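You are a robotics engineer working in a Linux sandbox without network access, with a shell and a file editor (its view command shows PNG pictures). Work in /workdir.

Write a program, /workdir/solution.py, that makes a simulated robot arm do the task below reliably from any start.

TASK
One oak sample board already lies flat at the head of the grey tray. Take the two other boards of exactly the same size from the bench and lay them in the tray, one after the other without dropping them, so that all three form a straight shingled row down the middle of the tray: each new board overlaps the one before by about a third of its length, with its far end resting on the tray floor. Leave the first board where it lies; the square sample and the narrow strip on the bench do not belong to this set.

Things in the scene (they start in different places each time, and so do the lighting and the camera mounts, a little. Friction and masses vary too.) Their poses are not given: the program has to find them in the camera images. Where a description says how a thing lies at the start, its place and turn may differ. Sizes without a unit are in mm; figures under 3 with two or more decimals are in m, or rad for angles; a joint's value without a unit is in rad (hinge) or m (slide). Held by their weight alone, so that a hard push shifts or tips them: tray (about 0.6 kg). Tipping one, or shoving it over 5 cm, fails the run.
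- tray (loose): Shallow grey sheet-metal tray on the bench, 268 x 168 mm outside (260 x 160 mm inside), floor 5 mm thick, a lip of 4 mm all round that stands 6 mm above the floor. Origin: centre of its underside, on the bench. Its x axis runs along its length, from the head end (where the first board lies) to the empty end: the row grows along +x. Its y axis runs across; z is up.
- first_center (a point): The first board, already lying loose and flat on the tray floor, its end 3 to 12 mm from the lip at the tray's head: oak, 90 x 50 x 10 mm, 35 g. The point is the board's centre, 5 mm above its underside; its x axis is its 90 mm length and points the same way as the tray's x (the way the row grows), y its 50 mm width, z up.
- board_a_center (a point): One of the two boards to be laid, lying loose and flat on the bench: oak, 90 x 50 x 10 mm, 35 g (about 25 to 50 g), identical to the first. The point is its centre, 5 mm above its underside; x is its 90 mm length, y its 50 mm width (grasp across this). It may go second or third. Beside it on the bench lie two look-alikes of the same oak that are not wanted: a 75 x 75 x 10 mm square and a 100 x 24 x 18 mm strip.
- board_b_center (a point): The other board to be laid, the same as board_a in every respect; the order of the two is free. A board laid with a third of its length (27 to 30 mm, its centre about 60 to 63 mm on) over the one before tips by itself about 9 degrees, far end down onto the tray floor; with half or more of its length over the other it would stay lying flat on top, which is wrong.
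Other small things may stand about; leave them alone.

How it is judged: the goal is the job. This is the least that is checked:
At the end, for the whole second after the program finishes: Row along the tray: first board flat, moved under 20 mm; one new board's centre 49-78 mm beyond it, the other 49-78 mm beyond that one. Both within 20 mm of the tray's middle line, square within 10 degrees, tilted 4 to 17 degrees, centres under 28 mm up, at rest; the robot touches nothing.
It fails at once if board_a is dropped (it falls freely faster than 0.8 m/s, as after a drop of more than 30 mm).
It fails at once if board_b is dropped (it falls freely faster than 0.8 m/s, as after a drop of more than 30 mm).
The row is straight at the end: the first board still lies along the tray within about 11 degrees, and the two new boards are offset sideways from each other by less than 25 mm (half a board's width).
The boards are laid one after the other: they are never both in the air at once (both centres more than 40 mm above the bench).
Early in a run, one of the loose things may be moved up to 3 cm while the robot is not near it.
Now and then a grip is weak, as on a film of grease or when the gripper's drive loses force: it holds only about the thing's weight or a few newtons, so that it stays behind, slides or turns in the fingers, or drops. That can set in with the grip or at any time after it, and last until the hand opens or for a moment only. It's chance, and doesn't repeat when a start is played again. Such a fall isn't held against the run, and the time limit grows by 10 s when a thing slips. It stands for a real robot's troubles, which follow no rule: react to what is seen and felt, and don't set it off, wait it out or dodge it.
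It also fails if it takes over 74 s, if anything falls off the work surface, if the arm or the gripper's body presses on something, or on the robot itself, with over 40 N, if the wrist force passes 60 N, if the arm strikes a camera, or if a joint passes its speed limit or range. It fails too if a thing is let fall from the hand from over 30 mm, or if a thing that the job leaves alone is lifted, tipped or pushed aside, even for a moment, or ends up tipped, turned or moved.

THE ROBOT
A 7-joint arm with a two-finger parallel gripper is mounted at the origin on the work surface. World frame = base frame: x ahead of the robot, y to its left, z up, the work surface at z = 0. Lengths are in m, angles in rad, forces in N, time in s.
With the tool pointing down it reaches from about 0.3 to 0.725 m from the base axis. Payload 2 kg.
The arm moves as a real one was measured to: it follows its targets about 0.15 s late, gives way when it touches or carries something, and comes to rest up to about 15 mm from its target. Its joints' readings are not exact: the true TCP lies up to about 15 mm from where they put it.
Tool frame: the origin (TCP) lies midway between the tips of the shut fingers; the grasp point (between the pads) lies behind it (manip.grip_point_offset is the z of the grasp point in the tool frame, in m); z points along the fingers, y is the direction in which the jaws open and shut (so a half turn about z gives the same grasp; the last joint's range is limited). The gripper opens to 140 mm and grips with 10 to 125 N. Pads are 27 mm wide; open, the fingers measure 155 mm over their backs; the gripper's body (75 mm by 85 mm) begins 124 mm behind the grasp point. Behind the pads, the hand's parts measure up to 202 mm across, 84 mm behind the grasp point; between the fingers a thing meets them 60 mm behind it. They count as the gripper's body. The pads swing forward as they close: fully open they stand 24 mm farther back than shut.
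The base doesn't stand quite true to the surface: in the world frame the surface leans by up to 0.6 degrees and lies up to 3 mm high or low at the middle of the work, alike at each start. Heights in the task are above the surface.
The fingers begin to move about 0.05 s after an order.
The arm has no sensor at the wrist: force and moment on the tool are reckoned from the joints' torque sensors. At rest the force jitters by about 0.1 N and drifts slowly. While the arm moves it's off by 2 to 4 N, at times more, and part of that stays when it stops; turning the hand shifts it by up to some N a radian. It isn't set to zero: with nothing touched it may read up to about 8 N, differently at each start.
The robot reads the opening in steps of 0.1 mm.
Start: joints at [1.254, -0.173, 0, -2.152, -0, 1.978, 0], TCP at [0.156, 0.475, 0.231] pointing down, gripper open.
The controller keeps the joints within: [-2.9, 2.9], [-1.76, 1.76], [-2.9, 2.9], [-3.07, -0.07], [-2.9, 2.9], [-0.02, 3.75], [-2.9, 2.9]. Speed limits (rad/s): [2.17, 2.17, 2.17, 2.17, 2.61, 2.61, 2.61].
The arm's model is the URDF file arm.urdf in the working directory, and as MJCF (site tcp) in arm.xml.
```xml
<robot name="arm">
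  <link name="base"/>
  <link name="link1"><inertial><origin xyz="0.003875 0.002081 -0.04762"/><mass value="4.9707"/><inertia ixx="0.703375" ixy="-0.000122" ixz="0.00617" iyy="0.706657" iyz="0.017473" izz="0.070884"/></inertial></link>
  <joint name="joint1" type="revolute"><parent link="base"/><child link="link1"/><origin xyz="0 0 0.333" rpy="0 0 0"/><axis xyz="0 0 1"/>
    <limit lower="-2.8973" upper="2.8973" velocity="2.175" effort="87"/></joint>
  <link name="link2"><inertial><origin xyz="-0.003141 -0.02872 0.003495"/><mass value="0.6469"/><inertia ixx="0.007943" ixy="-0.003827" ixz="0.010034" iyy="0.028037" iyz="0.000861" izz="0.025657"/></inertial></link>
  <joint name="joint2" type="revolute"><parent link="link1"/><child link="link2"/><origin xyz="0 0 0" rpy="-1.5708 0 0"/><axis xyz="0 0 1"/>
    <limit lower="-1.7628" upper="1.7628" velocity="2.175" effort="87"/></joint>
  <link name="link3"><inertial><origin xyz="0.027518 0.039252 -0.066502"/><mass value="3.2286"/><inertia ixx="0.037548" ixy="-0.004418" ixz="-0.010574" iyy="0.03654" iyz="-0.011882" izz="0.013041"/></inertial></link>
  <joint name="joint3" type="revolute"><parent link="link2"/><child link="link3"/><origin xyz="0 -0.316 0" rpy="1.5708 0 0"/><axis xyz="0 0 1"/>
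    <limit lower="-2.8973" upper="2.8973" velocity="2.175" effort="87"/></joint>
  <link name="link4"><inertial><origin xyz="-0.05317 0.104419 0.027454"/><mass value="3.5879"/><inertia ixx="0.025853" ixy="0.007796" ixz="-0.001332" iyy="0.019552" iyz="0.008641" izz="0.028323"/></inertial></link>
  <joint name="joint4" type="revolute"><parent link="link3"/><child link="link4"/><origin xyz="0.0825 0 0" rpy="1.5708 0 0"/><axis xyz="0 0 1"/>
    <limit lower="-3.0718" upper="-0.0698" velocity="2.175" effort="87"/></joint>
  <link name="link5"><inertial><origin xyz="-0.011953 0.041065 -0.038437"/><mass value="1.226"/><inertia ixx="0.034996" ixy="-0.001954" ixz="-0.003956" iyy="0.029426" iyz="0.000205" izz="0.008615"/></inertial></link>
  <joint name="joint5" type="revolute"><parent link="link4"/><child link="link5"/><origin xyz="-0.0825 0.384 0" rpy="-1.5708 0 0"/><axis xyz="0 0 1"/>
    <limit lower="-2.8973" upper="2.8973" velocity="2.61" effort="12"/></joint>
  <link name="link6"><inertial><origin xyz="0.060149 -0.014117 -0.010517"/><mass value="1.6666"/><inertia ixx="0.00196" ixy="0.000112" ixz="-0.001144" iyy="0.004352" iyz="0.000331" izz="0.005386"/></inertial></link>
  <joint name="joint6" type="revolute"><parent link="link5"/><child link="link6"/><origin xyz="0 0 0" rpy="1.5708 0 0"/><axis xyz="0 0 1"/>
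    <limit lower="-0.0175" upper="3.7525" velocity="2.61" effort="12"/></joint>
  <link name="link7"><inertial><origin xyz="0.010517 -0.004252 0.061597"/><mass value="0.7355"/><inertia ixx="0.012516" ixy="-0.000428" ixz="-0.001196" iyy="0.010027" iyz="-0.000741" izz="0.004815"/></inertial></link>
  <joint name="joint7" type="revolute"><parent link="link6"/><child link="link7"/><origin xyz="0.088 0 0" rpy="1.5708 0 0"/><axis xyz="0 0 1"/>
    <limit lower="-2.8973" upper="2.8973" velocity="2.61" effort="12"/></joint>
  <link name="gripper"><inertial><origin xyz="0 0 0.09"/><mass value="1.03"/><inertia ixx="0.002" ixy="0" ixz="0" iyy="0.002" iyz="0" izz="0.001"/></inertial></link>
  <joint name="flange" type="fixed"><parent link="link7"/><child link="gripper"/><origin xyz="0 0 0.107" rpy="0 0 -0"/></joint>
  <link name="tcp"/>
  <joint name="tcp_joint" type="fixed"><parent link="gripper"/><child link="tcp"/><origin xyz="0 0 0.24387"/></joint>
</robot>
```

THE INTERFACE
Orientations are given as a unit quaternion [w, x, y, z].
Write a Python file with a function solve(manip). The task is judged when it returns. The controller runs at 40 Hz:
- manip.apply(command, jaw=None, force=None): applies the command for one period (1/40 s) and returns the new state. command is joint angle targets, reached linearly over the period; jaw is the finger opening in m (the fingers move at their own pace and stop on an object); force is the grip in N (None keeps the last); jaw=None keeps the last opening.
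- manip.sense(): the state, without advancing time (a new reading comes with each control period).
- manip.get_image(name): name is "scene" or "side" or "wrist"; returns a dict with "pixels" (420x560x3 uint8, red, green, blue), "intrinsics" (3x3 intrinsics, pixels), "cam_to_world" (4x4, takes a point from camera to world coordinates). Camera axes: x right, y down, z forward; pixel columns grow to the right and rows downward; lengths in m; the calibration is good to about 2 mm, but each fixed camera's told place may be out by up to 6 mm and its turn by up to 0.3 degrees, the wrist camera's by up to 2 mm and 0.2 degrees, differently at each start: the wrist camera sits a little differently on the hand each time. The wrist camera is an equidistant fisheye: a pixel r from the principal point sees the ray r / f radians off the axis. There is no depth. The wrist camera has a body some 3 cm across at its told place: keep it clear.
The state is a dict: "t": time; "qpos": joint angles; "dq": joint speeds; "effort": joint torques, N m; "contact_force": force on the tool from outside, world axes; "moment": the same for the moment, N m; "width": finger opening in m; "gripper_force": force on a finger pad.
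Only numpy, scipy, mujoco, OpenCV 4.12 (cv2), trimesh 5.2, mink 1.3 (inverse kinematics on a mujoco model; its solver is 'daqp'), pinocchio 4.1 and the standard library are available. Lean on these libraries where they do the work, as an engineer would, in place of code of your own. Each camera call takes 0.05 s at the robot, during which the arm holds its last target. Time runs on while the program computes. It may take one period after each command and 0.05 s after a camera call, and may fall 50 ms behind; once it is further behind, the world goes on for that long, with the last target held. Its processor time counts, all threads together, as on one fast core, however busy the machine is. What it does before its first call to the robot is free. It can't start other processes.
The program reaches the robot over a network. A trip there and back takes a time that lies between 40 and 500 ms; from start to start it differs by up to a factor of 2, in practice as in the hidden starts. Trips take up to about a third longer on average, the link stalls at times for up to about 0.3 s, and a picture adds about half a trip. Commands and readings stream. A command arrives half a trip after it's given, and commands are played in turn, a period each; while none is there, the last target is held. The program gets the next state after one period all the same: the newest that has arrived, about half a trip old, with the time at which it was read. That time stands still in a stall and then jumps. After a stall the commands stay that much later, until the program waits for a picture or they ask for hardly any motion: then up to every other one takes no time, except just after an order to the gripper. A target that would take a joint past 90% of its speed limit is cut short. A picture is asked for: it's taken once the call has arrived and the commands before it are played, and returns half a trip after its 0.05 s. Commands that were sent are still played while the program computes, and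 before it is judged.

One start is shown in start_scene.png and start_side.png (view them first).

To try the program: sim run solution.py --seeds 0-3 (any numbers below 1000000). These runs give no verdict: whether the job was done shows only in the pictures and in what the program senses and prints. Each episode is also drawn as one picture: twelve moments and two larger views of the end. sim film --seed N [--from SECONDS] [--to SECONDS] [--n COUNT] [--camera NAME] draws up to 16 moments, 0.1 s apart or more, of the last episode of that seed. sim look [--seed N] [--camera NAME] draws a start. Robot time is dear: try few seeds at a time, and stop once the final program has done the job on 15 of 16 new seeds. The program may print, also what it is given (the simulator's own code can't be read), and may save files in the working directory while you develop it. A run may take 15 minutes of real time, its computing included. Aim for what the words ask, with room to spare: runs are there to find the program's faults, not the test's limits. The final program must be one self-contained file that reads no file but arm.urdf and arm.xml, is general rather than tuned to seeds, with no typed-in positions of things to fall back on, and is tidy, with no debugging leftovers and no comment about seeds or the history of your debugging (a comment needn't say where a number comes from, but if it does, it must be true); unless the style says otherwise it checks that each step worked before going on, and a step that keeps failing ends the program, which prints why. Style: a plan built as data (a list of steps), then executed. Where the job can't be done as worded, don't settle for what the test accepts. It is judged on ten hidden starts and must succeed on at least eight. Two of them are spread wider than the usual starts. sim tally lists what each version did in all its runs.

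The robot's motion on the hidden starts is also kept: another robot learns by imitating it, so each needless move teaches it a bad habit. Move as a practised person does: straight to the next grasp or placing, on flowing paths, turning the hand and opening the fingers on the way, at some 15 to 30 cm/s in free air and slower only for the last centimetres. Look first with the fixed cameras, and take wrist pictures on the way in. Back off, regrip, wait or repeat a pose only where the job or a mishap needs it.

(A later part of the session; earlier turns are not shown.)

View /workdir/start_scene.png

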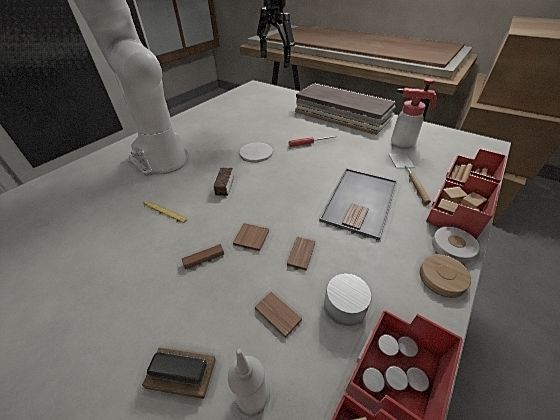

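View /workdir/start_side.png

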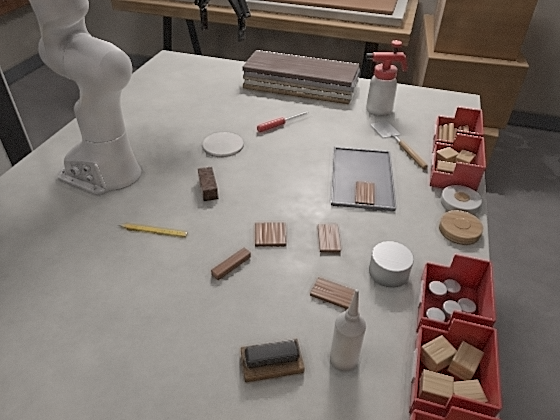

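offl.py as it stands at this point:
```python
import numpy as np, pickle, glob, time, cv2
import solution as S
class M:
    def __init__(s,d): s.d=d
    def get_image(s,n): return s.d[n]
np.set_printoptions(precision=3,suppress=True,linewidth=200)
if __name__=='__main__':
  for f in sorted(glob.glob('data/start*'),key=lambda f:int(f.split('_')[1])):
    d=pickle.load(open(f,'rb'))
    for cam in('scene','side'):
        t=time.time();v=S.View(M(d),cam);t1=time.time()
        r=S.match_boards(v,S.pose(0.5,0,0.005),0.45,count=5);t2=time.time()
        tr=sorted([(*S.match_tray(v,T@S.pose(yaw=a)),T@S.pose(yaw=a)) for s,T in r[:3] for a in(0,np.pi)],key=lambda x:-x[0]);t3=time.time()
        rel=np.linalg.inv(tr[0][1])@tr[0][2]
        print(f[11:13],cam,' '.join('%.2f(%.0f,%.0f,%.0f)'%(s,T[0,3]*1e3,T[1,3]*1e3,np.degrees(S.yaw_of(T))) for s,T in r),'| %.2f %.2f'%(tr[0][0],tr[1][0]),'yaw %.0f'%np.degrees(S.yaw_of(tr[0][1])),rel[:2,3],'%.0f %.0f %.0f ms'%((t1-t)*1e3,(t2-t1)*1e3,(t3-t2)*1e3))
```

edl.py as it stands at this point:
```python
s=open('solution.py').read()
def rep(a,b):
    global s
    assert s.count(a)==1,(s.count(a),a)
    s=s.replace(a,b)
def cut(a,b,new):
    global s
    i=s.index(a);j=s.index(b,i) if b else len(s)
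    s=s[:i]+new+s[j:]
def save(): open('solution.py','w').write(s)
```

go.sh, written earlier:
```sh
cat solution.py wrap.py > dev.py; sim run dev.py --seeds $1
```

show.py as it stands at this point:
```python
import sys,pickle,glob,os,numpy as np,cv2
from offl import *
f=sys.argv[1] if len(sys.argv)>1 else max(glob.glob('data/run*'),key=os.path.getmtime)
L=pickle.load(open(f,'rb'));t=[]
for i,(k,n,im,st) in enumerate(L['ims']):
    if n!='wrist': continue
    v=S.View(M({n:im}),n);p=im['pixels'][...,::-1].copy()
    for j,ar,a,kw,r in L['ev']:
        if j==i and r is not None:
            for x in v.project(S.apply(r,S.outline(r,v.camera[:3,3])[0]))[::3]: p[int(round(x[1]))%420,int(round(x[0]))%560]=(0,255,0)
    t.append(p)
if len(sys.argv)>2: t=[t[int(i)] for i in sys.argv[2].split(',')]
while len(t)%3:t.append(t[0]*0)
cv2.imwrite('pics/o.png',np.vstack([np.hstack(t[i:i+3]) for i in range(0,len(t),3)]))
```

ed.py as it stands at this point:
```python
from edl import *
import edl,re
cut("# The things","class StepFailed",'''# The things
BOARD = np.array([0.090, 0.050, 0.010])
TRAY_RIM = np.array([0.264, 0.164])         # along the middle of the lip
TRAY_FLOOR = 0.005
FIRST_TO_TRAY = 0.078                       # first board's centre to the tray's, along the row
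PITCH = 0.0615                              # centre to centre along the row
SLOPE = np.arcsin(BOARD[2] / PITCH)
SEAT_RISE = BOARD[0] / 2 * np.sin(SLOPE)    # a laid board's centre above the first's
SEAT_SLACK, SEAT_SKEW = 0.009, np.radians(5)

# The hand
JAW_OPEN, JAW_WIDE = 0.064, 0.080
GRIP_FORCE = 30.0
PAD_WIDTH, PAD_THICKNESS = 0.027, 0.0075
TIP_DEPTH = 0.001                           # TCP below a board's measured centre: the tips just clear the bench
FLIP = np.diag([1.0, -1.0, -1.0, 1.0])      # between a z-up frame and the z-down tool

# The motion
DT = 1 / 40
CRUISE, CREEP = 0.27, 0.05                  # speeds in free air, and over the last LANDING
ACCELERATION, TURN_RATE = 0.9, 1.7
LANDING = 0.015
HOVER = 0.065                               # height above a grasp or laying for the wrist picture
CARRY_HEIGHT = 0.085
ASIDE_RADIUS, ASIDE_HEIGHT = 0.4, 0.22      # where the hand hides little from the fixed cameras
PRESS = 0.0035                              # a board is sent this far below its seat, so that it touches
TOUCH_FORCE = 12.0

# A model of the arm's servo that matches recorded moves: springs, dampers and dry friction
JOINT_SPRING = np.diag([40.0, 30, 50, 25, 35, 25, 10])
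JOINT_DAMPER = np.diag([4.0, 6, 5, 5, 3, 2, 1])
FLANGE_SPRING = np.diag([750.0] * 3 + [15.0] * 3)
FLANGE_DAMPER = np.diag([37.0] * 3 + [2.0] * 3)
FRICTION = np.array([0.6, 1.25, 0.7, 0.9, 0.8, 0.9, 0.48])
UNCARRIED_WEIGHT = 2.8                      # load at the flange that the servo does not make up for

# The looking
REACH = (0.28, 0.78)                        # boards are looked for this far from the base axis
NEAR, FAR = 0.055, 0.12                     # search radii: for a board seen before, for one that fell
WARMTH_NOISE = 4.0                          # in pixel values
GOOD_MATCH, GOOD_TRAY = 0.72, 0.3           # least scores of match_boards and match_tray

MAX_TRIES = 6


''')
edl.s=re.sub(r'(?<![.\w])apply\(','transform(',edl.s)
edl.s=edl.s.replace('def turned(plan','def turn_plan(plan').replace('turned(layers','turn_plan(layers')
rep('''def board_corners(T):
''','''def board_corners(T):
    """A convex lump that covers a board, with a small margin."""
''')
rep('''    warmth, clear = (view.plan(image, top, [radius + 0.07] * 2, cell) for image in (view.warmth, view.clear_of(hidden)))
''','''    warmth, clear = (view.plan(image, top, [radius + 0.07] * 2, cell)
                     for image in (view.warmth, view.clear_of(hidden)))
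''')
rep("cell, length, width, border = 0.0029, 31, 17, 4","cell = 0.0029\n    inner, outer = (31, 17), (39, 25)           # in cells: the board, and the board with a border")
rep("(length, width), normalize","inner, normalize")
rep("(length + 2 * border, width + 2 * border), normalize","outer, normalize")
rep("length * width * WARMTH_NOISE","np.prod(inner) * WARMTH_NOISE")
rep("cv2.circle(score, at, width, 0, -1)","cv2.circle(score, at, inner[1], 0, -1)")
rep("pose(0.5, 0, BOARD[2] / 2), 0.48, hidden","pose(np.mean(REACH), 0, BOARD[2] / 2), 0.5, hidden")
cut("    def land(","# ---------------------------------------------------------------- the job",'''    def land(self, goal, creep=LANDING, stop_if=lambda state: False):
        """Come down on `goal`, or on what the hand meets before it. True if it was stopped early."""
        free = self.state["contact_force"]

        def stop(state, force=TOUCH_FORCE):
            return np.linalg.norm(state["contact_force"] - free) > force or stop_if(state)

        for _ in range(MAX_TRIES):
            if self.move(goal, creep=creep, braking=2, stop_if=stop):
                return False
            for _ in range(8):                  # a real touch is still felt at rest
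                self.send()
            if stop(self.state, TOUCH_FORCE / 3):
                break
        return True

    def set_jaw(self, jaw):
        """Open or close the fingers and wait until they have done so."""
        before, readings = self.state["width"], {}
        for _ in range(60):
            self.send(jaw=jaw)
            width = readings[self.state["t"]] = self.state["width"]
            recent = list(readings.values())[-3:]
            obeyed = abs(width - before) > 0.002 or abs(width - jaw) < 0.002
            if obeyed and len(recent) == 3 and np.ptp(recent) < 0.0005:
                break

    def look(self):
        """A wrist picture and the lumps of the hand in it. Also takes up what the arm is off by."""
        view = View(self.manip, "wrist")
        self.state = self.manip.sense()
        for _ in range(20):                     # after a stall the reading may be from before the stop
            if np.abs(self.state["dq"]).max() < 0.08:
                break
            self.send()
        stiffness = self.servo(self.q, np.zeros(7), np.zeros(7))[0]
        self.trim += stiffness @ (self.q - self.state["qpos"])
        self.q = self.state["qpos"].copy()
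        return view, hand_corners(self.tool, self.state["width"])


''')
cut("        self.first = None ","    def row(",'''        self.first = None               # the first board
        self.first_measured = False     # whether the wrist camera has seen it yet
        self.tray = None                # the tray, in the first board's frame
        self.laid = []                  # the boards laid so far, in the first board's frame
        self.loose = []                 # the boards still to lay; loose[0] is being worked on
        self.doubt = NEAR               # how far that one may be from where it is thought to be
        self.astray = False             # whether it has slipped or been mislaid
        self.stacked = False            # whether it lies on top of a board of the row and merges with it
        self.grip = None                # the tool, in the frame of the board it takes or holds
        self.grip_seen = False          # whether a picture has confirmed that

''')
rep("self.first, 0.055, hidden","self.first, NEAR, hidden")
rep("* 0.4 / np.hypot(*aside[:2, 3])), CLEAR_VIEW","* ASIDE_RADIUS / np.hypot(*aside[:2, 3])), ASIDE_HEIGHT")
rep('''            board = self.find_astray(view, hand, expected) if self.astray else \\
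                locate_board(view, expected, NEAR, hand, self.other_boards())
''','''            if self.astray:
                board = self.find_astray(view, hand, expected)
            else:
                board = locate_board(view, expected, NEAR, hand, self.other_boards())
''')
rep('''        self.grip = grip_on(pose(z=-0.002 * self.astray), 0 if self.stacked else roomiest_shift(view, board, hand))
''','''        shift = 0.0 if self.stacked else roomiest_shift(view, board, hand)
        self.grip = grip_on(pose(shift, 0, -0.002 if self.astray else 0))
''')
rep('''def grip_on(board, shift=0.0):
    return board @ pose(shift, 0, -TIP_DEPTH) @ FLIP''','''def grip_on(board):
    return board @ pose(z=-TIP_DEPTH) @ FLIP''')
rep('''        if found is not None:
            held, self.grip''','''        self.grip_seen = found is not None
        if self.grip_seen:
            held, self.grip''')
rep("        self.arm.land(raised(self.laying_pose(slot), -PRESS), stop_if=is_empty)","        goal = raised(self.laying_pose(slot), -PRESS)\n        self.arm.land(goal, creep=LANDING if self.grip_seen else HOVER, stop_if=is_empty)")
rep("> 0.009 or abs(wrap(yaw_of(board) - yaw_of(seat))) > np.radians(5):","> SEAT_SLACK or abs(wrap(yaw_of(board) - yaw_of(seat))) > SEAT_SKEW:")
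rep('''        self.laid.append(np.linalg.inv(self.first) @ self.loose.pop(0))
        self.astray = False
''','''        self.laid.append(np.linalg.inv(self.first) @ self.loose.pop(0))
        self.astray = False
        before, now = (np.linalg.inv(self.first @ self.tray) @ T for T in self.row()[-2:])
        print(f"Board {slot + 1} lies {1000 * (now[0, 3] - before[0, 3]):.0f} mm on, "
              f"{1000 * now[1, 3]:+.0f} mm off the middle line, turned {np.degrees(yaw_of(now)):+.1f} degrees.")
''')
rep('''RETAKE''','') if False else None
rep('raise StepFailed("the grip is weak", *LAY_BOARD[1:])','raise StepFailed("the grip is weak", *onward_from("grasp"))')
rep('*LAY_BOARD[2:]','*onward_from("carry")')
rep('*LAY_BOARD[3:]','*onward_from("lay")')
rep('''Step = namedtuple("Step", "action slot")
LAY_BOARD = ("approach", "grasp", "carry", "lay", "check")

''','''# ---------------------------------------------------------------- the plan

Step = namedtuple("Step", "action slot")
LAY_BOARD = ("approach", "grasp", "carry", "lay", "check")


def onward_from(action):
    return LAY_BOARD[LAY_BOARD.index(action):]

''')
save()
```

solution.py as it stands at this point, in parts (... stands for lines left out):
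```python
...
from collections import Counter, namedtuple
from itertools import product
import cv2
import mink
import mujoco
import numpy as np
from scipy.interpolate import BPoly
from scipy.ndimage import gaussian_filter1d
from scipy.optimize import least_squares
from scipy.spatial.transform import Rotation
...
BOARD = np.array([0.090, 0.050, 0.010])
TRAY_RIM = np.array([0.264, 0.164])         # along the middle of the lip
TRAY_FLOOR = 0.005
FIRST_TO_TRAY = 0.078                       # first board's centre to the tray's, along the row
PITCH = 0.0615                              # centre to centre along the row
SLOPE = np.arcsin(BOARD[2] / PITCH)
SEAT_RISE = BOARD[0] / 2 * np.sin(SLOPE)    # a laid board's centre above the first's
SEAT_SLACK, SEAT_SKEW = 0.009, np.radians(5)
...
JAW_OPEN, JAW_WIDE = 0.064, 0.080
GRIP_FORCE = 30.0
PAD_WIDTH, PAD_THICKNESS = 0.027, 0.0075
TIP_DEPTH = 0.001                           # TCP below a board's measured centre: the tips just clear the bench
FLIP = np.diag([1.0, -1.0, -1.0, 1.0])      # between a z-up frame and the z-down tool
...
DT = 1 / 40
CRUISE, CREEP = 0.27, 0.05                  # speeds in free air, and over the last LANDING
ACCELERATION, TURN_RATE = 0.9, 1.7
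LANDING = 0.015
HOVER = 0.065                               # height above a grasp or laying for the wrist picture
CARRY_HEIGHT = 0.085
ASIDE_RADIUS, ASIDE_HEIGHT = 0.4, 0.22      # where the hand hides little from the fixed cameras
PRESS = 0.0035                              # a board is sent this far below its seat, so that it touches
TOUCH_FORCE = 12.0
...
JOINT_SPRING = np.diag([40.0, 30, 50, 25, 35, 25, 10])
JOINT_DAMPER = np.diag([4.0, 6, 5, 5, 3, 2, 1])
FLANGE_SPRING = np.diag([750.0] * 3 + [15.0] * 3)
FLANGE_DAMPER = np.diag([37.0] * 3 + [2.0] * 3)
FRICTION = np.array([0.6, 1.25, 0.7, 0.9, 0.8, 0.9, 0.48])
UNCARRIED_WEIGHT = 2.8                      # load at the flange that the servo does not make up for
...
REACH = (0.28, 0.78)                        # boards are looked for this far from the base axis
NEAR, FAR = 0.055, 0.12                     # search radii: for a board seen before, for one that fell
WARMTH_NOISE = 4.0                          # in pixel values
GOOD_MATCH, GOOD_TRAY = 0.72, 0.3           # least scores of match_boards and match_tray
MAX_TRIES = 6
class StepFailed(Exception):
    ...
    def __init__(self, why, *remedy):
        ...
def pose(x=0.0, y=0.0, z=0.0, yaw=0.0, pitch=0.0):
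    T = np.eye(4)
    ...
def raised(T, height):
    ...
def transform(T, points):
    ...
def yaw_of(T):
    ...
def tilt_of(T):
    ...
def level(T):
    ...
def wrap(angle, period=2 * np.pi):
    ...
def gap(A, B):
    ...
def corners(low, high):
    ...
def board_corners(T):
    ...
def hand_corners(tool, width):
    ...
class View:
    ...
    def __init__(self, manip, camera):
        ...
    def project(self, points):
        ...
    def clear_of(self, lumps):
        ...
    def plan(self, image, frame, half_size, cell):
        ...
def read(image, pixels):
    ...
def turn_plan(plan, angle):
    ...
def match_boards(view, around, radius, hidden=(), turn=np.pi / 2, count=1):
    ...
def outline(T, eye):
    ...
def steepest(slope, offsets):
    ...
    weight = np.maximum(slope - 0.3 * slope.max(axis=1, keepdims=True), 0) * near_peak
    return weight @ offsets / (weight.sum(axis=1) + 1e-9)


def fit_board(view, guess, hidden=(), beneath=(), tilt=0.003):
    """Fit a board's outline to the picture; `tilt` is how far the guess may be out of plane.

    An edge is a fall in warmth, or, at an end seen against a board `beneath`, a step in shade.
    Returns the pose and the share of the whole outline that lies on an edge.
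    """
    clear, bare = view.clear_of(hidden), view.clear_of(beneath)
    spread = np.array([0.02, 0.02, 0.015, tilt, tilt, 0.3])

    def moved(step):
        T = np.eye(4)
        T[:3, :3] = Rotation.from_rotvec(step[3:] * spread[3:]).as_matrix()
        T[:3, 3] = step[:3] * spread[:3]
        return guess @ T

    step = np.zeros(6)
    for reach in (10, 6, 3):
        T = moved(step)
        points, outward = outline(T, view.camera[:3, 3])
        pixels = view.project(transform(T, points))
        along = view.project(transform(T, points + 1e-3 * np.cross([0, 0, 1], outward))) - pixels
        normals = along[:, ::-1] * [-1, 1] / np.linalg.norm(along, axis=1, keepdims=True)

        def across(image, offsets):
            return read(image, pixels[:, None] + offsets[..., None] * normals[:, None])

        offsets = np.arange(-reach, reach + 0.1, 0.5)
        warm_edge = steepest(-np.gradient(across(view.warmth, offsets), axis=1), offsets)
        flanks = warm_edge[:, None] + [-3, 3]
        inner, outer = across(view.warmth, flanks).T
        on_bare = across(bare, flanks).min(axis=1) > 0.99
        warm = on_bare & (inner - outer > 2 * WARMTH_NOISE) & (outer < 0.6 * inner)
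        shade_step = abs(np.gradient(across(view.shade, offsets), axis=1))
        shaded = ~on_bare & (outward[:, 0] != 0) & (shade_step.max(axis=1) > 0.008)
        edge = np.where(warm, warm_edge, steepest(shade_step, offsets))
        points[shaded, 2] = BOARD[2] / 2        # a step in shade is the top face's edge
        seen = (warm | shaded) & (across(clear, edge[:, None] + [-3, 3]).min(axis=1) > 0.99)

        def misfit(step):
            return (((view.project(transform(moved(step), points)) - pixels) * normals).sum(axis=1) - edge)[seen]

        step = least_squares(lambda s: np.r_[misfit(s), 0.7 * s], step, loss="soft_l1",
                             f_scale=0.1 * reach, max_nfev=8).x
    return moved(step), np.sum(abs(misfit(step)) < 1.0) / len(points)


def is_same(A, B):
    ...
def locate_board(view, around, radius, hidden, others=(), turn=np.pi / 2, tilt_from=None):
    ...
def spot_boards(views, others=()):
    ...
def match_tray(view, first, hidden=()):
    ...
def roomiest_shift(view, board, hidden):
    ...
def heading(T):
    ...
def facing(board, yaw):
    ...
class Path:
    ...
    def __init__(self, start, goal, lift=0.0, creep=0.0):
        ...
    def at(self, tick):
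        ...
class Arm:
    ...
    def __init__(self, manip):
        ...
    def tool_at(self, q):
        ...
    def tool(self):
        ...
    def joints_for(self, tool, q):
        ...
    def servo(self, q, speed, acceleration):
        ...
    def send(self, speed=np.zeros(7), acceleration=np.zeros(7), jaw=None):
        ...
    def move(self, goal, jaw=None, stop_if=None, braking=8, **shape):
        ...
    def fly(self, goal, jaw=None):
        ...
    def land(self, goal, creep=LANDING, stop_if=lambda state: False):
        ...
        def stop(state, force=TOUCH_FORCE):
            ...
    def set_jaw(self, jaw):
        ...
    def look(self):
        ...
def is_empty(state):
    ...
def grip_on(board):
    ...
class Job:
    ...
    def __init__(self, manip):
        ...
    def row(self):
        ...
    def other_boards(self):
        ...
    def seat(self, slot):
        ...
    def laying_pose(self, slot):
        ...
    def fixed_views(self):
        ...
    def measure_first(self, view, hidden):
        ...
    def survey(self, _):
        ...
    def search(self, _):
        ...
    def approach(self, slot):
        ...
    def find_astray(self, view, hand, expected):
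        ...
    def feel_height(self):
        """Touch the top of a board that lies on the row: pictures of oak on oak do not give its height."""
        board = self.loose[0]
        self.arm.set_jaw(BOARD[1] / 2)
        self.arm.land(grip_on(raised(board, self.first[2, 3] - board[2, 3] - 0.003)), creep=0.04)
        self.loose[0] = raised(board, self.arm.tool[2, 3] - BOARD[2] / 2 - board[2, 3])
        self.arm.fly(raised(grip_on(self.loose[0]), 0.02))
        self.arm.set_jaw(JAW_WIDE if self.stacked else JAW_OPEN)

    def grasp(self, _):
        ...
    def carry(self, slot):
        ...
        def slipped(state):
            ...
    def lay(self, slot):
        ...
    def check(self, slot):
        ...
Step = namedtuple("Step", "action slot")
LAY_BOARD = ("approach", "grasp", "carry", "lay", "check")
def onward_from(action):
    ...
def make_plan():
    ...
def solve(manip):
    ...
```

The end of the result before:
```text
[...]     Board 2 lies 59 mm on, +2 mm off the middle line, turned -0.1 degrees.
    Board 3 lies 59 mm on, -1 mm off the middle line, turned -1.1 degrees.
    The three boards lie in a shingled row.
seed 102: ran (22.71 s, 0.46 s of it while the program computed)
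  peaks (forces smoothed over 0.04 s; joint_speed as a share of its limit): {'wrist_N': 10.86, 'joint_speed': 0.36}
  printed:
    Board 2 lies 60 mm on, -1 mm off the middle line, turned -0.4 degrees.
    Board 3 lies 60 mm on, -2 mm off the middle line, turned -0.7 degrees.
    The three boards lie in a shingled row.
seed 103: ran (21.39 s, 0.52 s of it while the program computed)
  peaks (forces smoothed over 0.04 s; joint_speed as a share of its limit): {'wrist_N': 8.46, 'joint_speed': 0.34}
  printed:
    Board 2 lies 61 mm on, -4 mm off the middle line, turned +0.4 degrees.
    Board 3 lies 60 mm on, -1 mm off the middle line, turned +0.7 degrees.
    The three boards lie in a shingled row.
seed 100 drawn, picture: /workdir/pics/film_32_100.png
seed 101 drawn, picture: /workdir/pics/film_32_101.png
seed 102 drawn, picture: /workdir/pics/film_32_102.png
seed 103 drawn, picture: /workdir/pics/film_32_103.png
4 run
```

```bash
cd /workdir; sim run solution.py --seeds 104-109 | grep -v -e drawn -e printed:
```

```text
seed 104: ran (19.87 s, 0.45 s of it while the program computed)
  peaks (forces smoothed over 0.04 s; joint_speed as a share of its limit): {'wrist_N': 7.27, 'joint_speed': 0.73}
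    Board 2 lies 60 mm on, -0 mm off the middle line, turned +0.2 degrees.
    Board 3 lies 59 mm on, -2 mm off the middle line, turned -0.3 degrees.
    The three boards lie in a shingled row.
seed 105: ran (21.0 s, 0.43 s of it while the program computed)
  peaks (forces smoothed over 0.04 s; joint_speed as a share of its limit): {'wrist_N': 7.84, 'joint_speed': 0.41}
    Board 2 lies 59 mm on, -3 mm off the middle line, turned -0.1 degrees.
    Board 3 lies 56 mm on, -3 mm off the middle line, turned -0.8 degrees.
    The three boards lie in a shingled row.
seed 106: ran (20.69 s, 0.5 s of it while the program computed)
  peaks (forces smoothed over 0.04 s; joint_speed as a share of its limit): {'wrist_N': 8.96, 'joint_speed': 0.5}
    Board 2 lies 61 mm on, -2 mm off the middle line, turned -0.3 degrees.
    Board 3 lies 62 mm on, -1 mm off the middle line, turned +0.3 degrees.
    The three boards lie in a shingled row.
seed 107: ran (22.07 s, 0.45 s of it while the program computed)
  peaks (forces smoothed over 0.04 s; joint_speed as a share of its limit): {'wrist_N': 8.89, 'joint_speed': 0.31}
    Board 2 lies 60 mm on, -1 mm off the middle line, turned -0.1 degrees.
    Board 3 lies 61 mm on, -1 mm off the middle line, turned +0.1 degrees.
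    The three boards lie in a shingled row.
seed 108: ran (20.86 s, 0.42 s of it while the program computed)
  peaks (forces smoothed over 0.04 s; joint_speed as a share of its limit): {'wrist_N': 6.29, 'joint_speed': 0.37}
    Board 2 lies 60 mm on, -3 mm off the middle line, turned +0.4 degrees.
    Board 3 lies 55 mm on, -3 mm off the middle line, turned -0.5 degrees.
    The three boards lie in a shingled row.
seed 109: ran (21.79 s, 0.51 s of it while the program computed)
  peaks (forces smoothed over 0.04 s; joint_speed as a share of its limit): {'wrist_N': 6.78, 'joint_speed': 0.48}
    Board 2 lies 60 mm on, -4 mm off the middle line, turned +0.2 degrees.
    Board 3 lies 56 mm on, -3 mm off the middle line, turned +0.3 degrees.
    The three boards lie in a shingled row.
6 run
```

```bash
cd /workdir; cat > ends.py <<'E'
import cv2,glob,sys,os,numpy as np
t=[]
for s in sys.argv[1:]:
    im=cv2.imread(max(glob.glob(f'pics/film_*_{s}.png'),key=os.path.getmtime))
    a=cv2.resize(im[770:980,235:385],None,fx=2.2,fy=2.2,interpolation=cv2.INTER_CUBIC);b=cv2.resize(im[760:1125,720:1150],(a.shape[1],280))
    cv2.putText(a,s,(5,20),0,.7,(0,255,255),2);t.append(np.vstack([a,b]))
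while len(t)%5:t.append(t[0]*0)
cv2.imwrite('pics/o.png',np.vstack([np.hstack(t[i:i+5]) for i in range(0,len(t),5)]))
E
python ends.py $(seq 100 109); bash go.sh 108; python show.py; cp pics/o.png pics/o1.png;  python ends.py $(seq 100 109)
```

View /workdir/pics/o.png

View /workdir/pics/o1.png

```text
seed 108: ran (24.09 s, 0.57 s of it while the program computed)
  peaks (forces smoothed over 0.04 s; joint_speed as a share of its limit): {'wrist_N': 8.94, 'joint_speed': 0.37}
  printed:
       tray 0.75 first in tray [-83.6  -0.2   0. ] y6.0 t0.0
       tray 0.82 first in tray [-84.   0.   0.] y0.0 t0.0
    survey 0 t=0.0 w=140.0 gf=0
       look err [ 0.1  0.4 -0.2] [-0.2 -0.3 -0.  -1.   2.3  1.3 -3.6]
       locate 0.93 ['1.00/0.0/z4.7'] [ 657.3 -166.9    4.7] y90.8 t0.0 | rel [-7.4 -2.6 -0.3] y0.8 t0.0
    approach 1 t=4.6 w=64.1 gf=0
    grasp 1 t=5.9 w=48.2 gf=31 err [ 1.7 -0.5  1. ] dF [0.  0.2 0.1] shift 0
       look err [ 1.1  0.3 -0.4] [-3.1  2.1  2.9  1.5 -0.   2.3  0.1]
       locate 0.88 ['0.53/0.1/z81.9', '0.50/4.6/z91.4'] [568.7  87.   81.9] y84.1 t9.3 | rel [2.5 0.3 0.4] y0.1 t0.1
       locate 0.91 ['0.60/0.0/z13.7'] [569.4  18.3  13.7] y84.8 t0.0 | rel [-3.8 -8.6  3.7] y0.8 t0.0
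       tray 0.39 first in tray [-71.9  -3.1   0. ] y2.2 t0.0
    carry 1 t=7.9 w=48.2 gf=31
    lay 1 t=9.4 w=63.9 gf=0 err [-0.3  0.5  0.8] dF [ 0.   0.2 -0.3] shift -2
       look err [0.3 0.1 0.6] [-0.3 -0.3  0.4  1.2  0.3 -1.1 -0.1]
       locate 0.92 ['0.80/0.1/z21.0'] [576.5  77.4  21. ] y82.4 t9.4 | rel [-1.9 -0.9 -0.3] y-0.2 t0.1
    Board 2 lies 60 mm on, -2 mm off the middle line, turned -0.2 degrees.
    check 1 t=10.5 w=64.1 gf=0
       look err [-1.3 -1.1  0.1] [  8.5  -2.4 -11.3  -4.1   2.2   2.3  -2. ]
       locate 0.93 ['0.95/0.0/z5.8'] [ 576.6 -398.3    5.8] y22.8 t0.0 | rel [-28.2 -11.8   0.8] y0.3 t0.0
    approach 2 t=12.9 w=64.1 gf=0
    grasp 2 t=14.3 w=48.1 gf=31 err [ 0.5 -1.2  0.8] dF [ 1.1 -1.1  0.6] shift 0
    carry 2 t=15.0 w=0.0 gf=0
    carry (slot 2) failed: the board slipped from the fingers
       look err [-0.1  0.2 -0.2] [-0.5  0.2  0.6 -0.1 -0.  -0.3 -0.2]
       locate 0.92 ['1.00/0.0/z3.3', '1.00/1.8/z4.2'] [ 577.8 -399.2    3.3] y22.5 t0.0 | rel [ 0.2 -1.  -2.5] y-0.2 t0.0
    approach 2 t=16.0 w=64.1 gf=0
    grasp 2 t=17.3 w=48.3 gf=30 err [ 2.8 -4.9  2.5] dF [ 0.8 -3.   2.3] shift 0
       look err [-0.   0.4 -0.3] [-1.7  0.5  2.2 -0.1 -0.5  0.6  1.2]
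       locate 0.91 ['0.52/0.0/z84.9', '0.53/0.4/z85.3'] [581.8 139.2  84.9] y81.3 t9.3 | rel [ 0.2  0.3 -0.8] y-1.2 t0.0
       locate 0.91 ['0.54/0.0/z15.0'] [569.1  17.   15. ] y84.8 t0.0 | rel [-1.3  0.2  1.3] y0.0 t0.0
    carry 2 t=20.3 w=48.3 gf=30
    lay 2 t=21.7 w=63.9 gf=0 err [-0.1  0.5  0.6] dF [ 2.2 -0.1  1.7] shift -0
       look err [0.3 0.3 0.2] [-1.4  1.4  1.6  2.7  0.2 -2.  -0.9]
       locate 0.91 ['0.65/0.1/z38.7'] [584.  130.8  38.7] y81.9 t9.3 | rel [-8.9 -3.1 15.2] y-0.6 t0.1
    Board 3 lies 55 mm on, -3 mm off the middle line, turned -0.6 degrees.
    check 2 t=22.7 w=64.1 gf=0
    The three boards lie in a shingled row.
    data/run_216210_30949.pkl
seed 108 drawn, picture: /workdir/pics/film_39_108.png
1 run
Traceback (most recent call last):
  File "/workdir/show.py", line 10, in <module>
    for x in v.project(S.apply(r,S.outline(r,v.camera[:3,3])[0]))[::3]: p[int(round(x[1]))%420,int(round(x[0]))%560]=(0,255,0)
                       ^^^^^^^
AttributeError: module 'solution' has no attribute 'apply'
```

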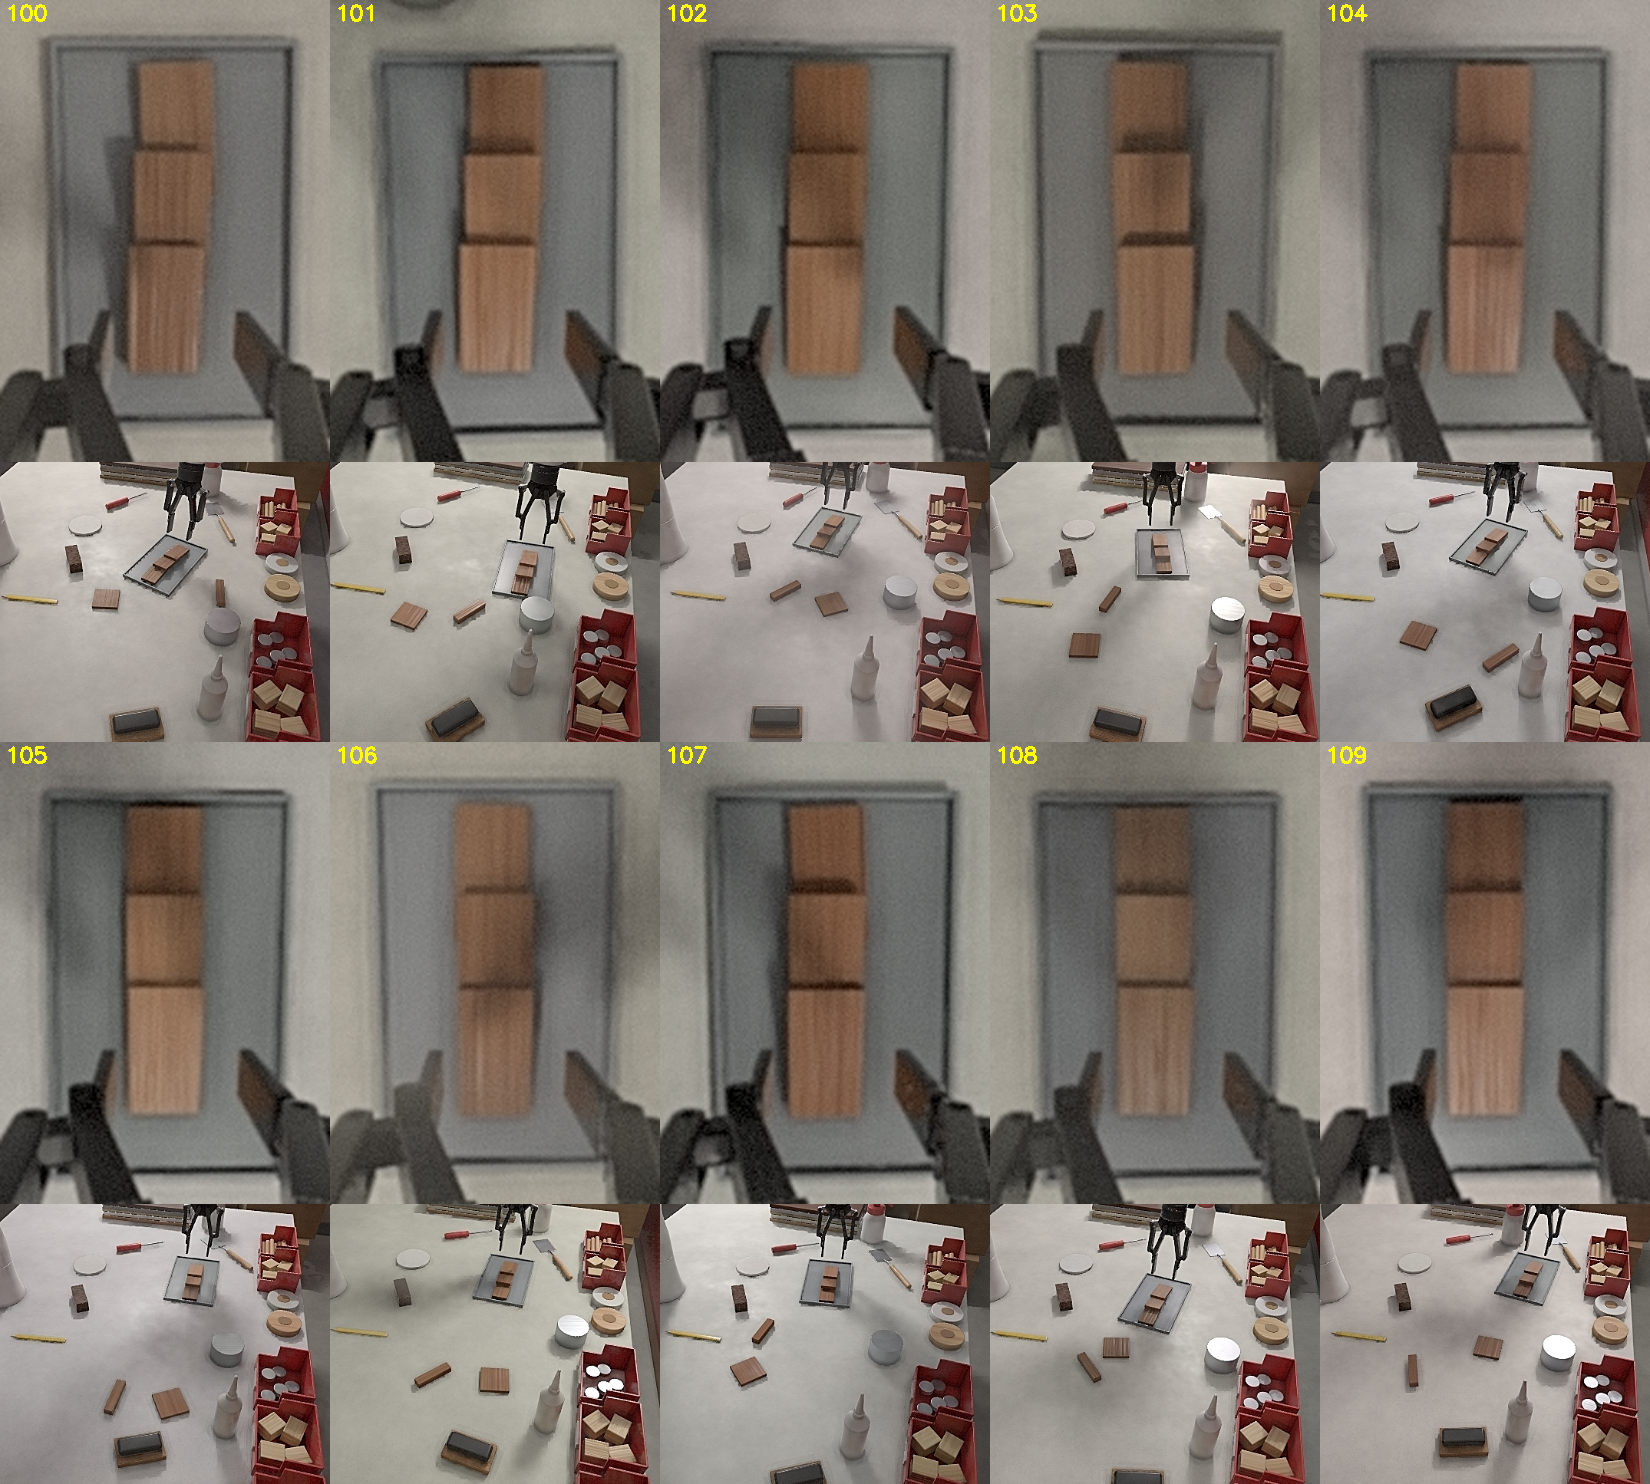

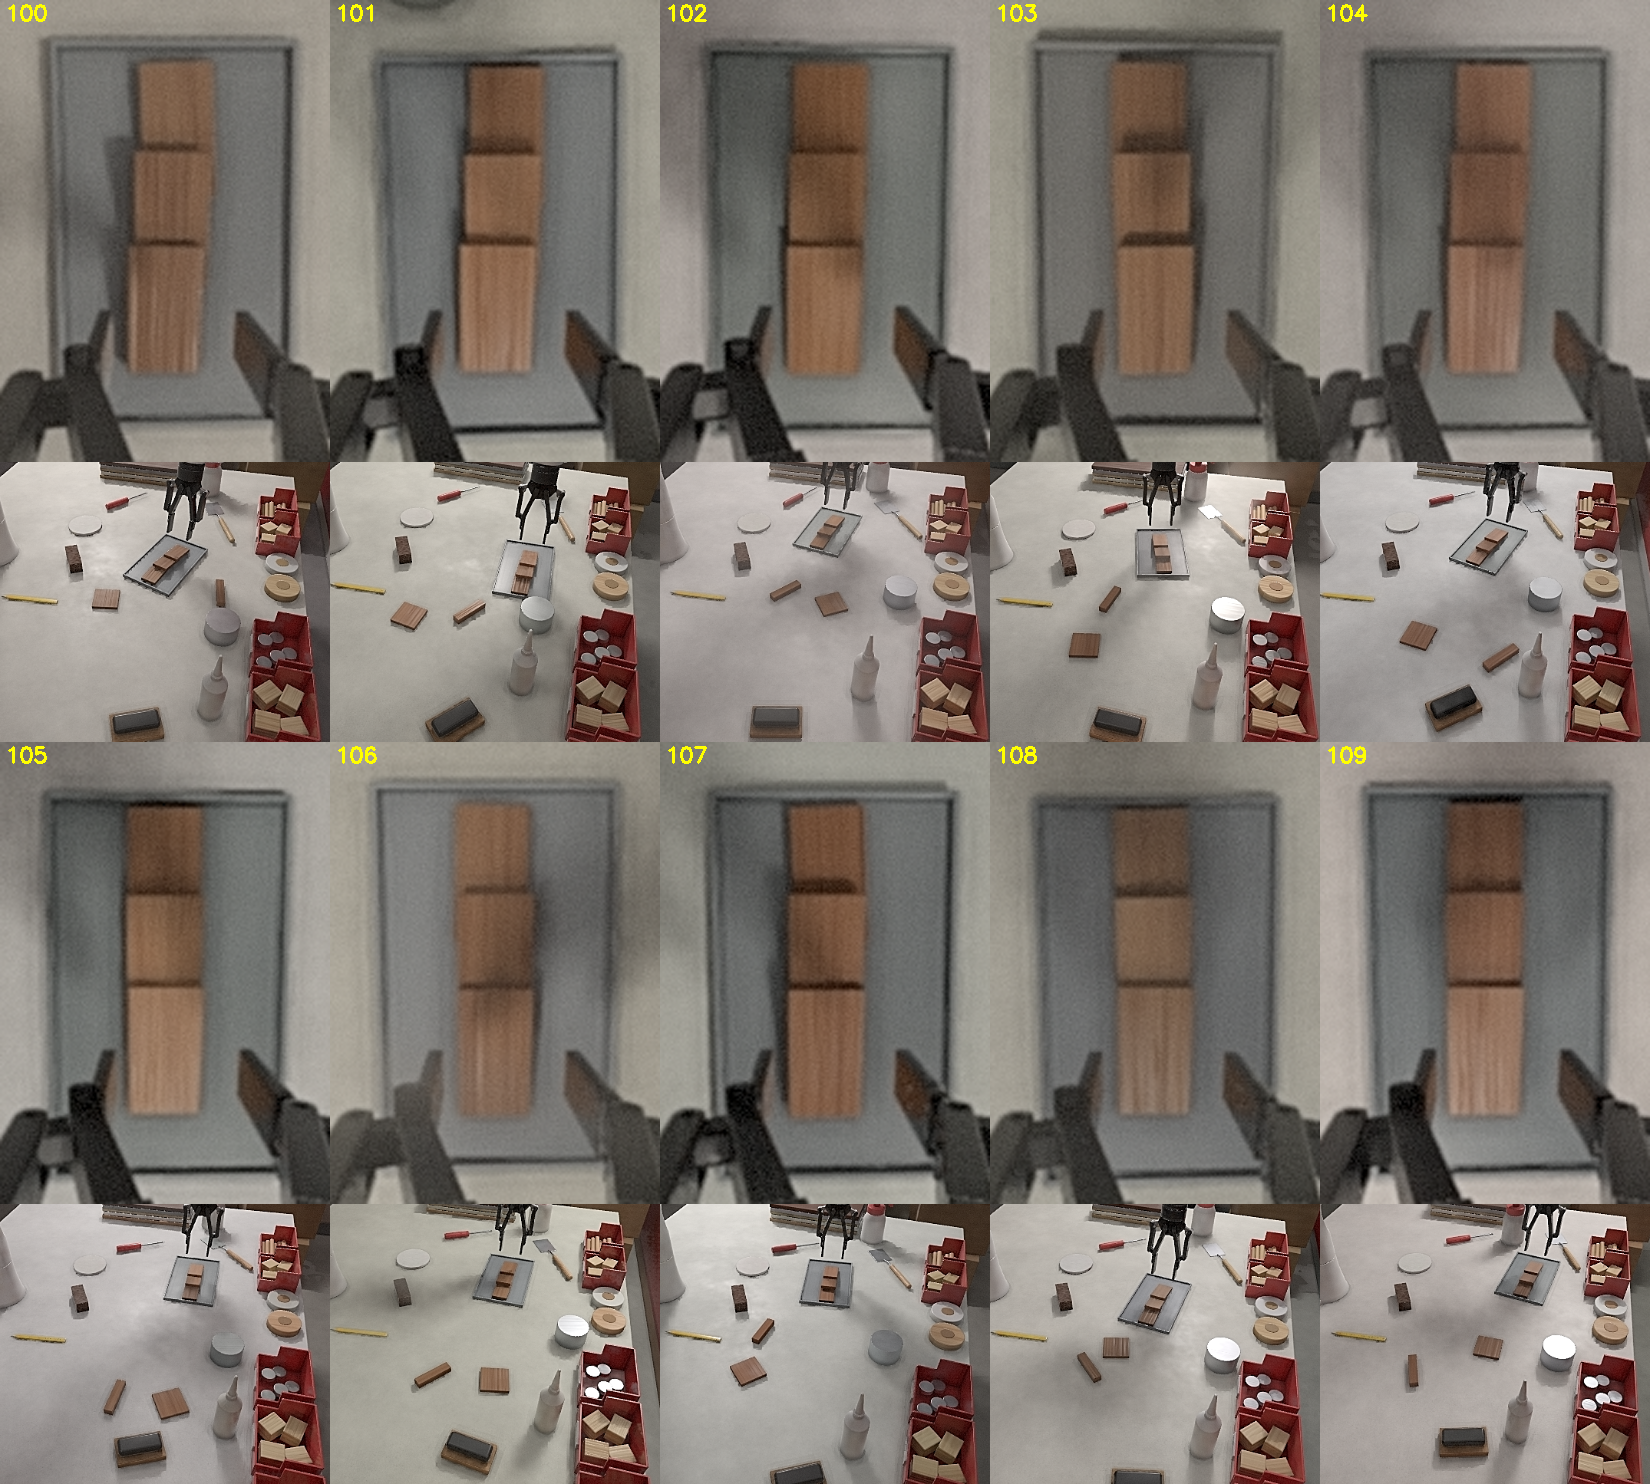

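```bash
cd /workdir; sed -i 's/S\.apply/S.transform/g' show.py; cat > o11.py <<'E'
from offl import *
np.set_printoptions(precision=1)
R={'held':[],'laid':[]}
for f in sorted(glob.glob('data/run*'))[5:]:
  L=pickle.load(open(f,'rb'))
  for j,ar,a,kw,r in L['ev']:
    if r is None or len(a)<3 or not isinstance(a[2],list) or S.tilt_of(ar)<.1: continue
    v=S.View(M({'wrist':L['ims'][j][2]}),'wrist');F=S.locate_board(v,ar,*a,**kw)
    rel=np.linalg.inv(ar)@F;R['held' if a[0]==.02 else 'laid'].append([*(rel[:3,3]*1e3),np.degrees(S.tilt_of(rel))])
for k in R:
    x=np.array(R[k]);print(k);print(x.T[[0,2,3]].round().astype(int),np.median(x,0))
E
python o11.py; cat > ed.py <<'E'
from edl import *
rep("shade_step = abs(np.gradient(across(view.shade, offsets), axis=1))","shade_step = -np.gradient(across(view.shade, offsets), axis=1)")
rep("a board `beneath`, a step in shade.","a board `beneath`, a fall in brightness.")
rep("# a step in shade is the top face's edge","# the brightness falls at the top face's edge")
rep("grip_on(pose(shift, 0, -0.002 if self.astray else 0))","grip_on(pose(shift))")
rep("self.arm.tool[2, 3] - BOARD[2] / 2 - board[2, 3])","self.arm.tool[2, 3] - 0.7 * BOARD[2] - board[2, 3])")
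rep('''        self.loose[0] = raised(board, self.arm''','''        # A gripping height: most of the way down the board, yet above what it lies on.
        self.loose[0] = raised(board, self.arm''')
save()
E
python ed.py; python o11.py
```

```text
Traceback (most recent call last):
  File "/workdir/o11.py", line 8, in <module>
    v=S.View(M({'wrist':L['ims'][j][2]}),'wrist');F=S.locate_board(v,ar,*a,**kw)
                                                    ~~~~~~~~~~~~~~^^^^^^^^^^^^^^
TypeError: locate_board() got an unexpected keyword argument 'may_tilt'
Traceback (most recent call last):
  File "/workdir/o11.py", line 8, in <module>
    v=S.View(M({'wrist':L['ims'][j][2]}),'wrist');F=S.locate_board(v,ar,*a,**kw)
                                                    ~~~~~~~~~~~~~~^^^^^^^^^^^^^^
TypeError: locate_board() got an unexpected keyword argument 'may_tilt'
```

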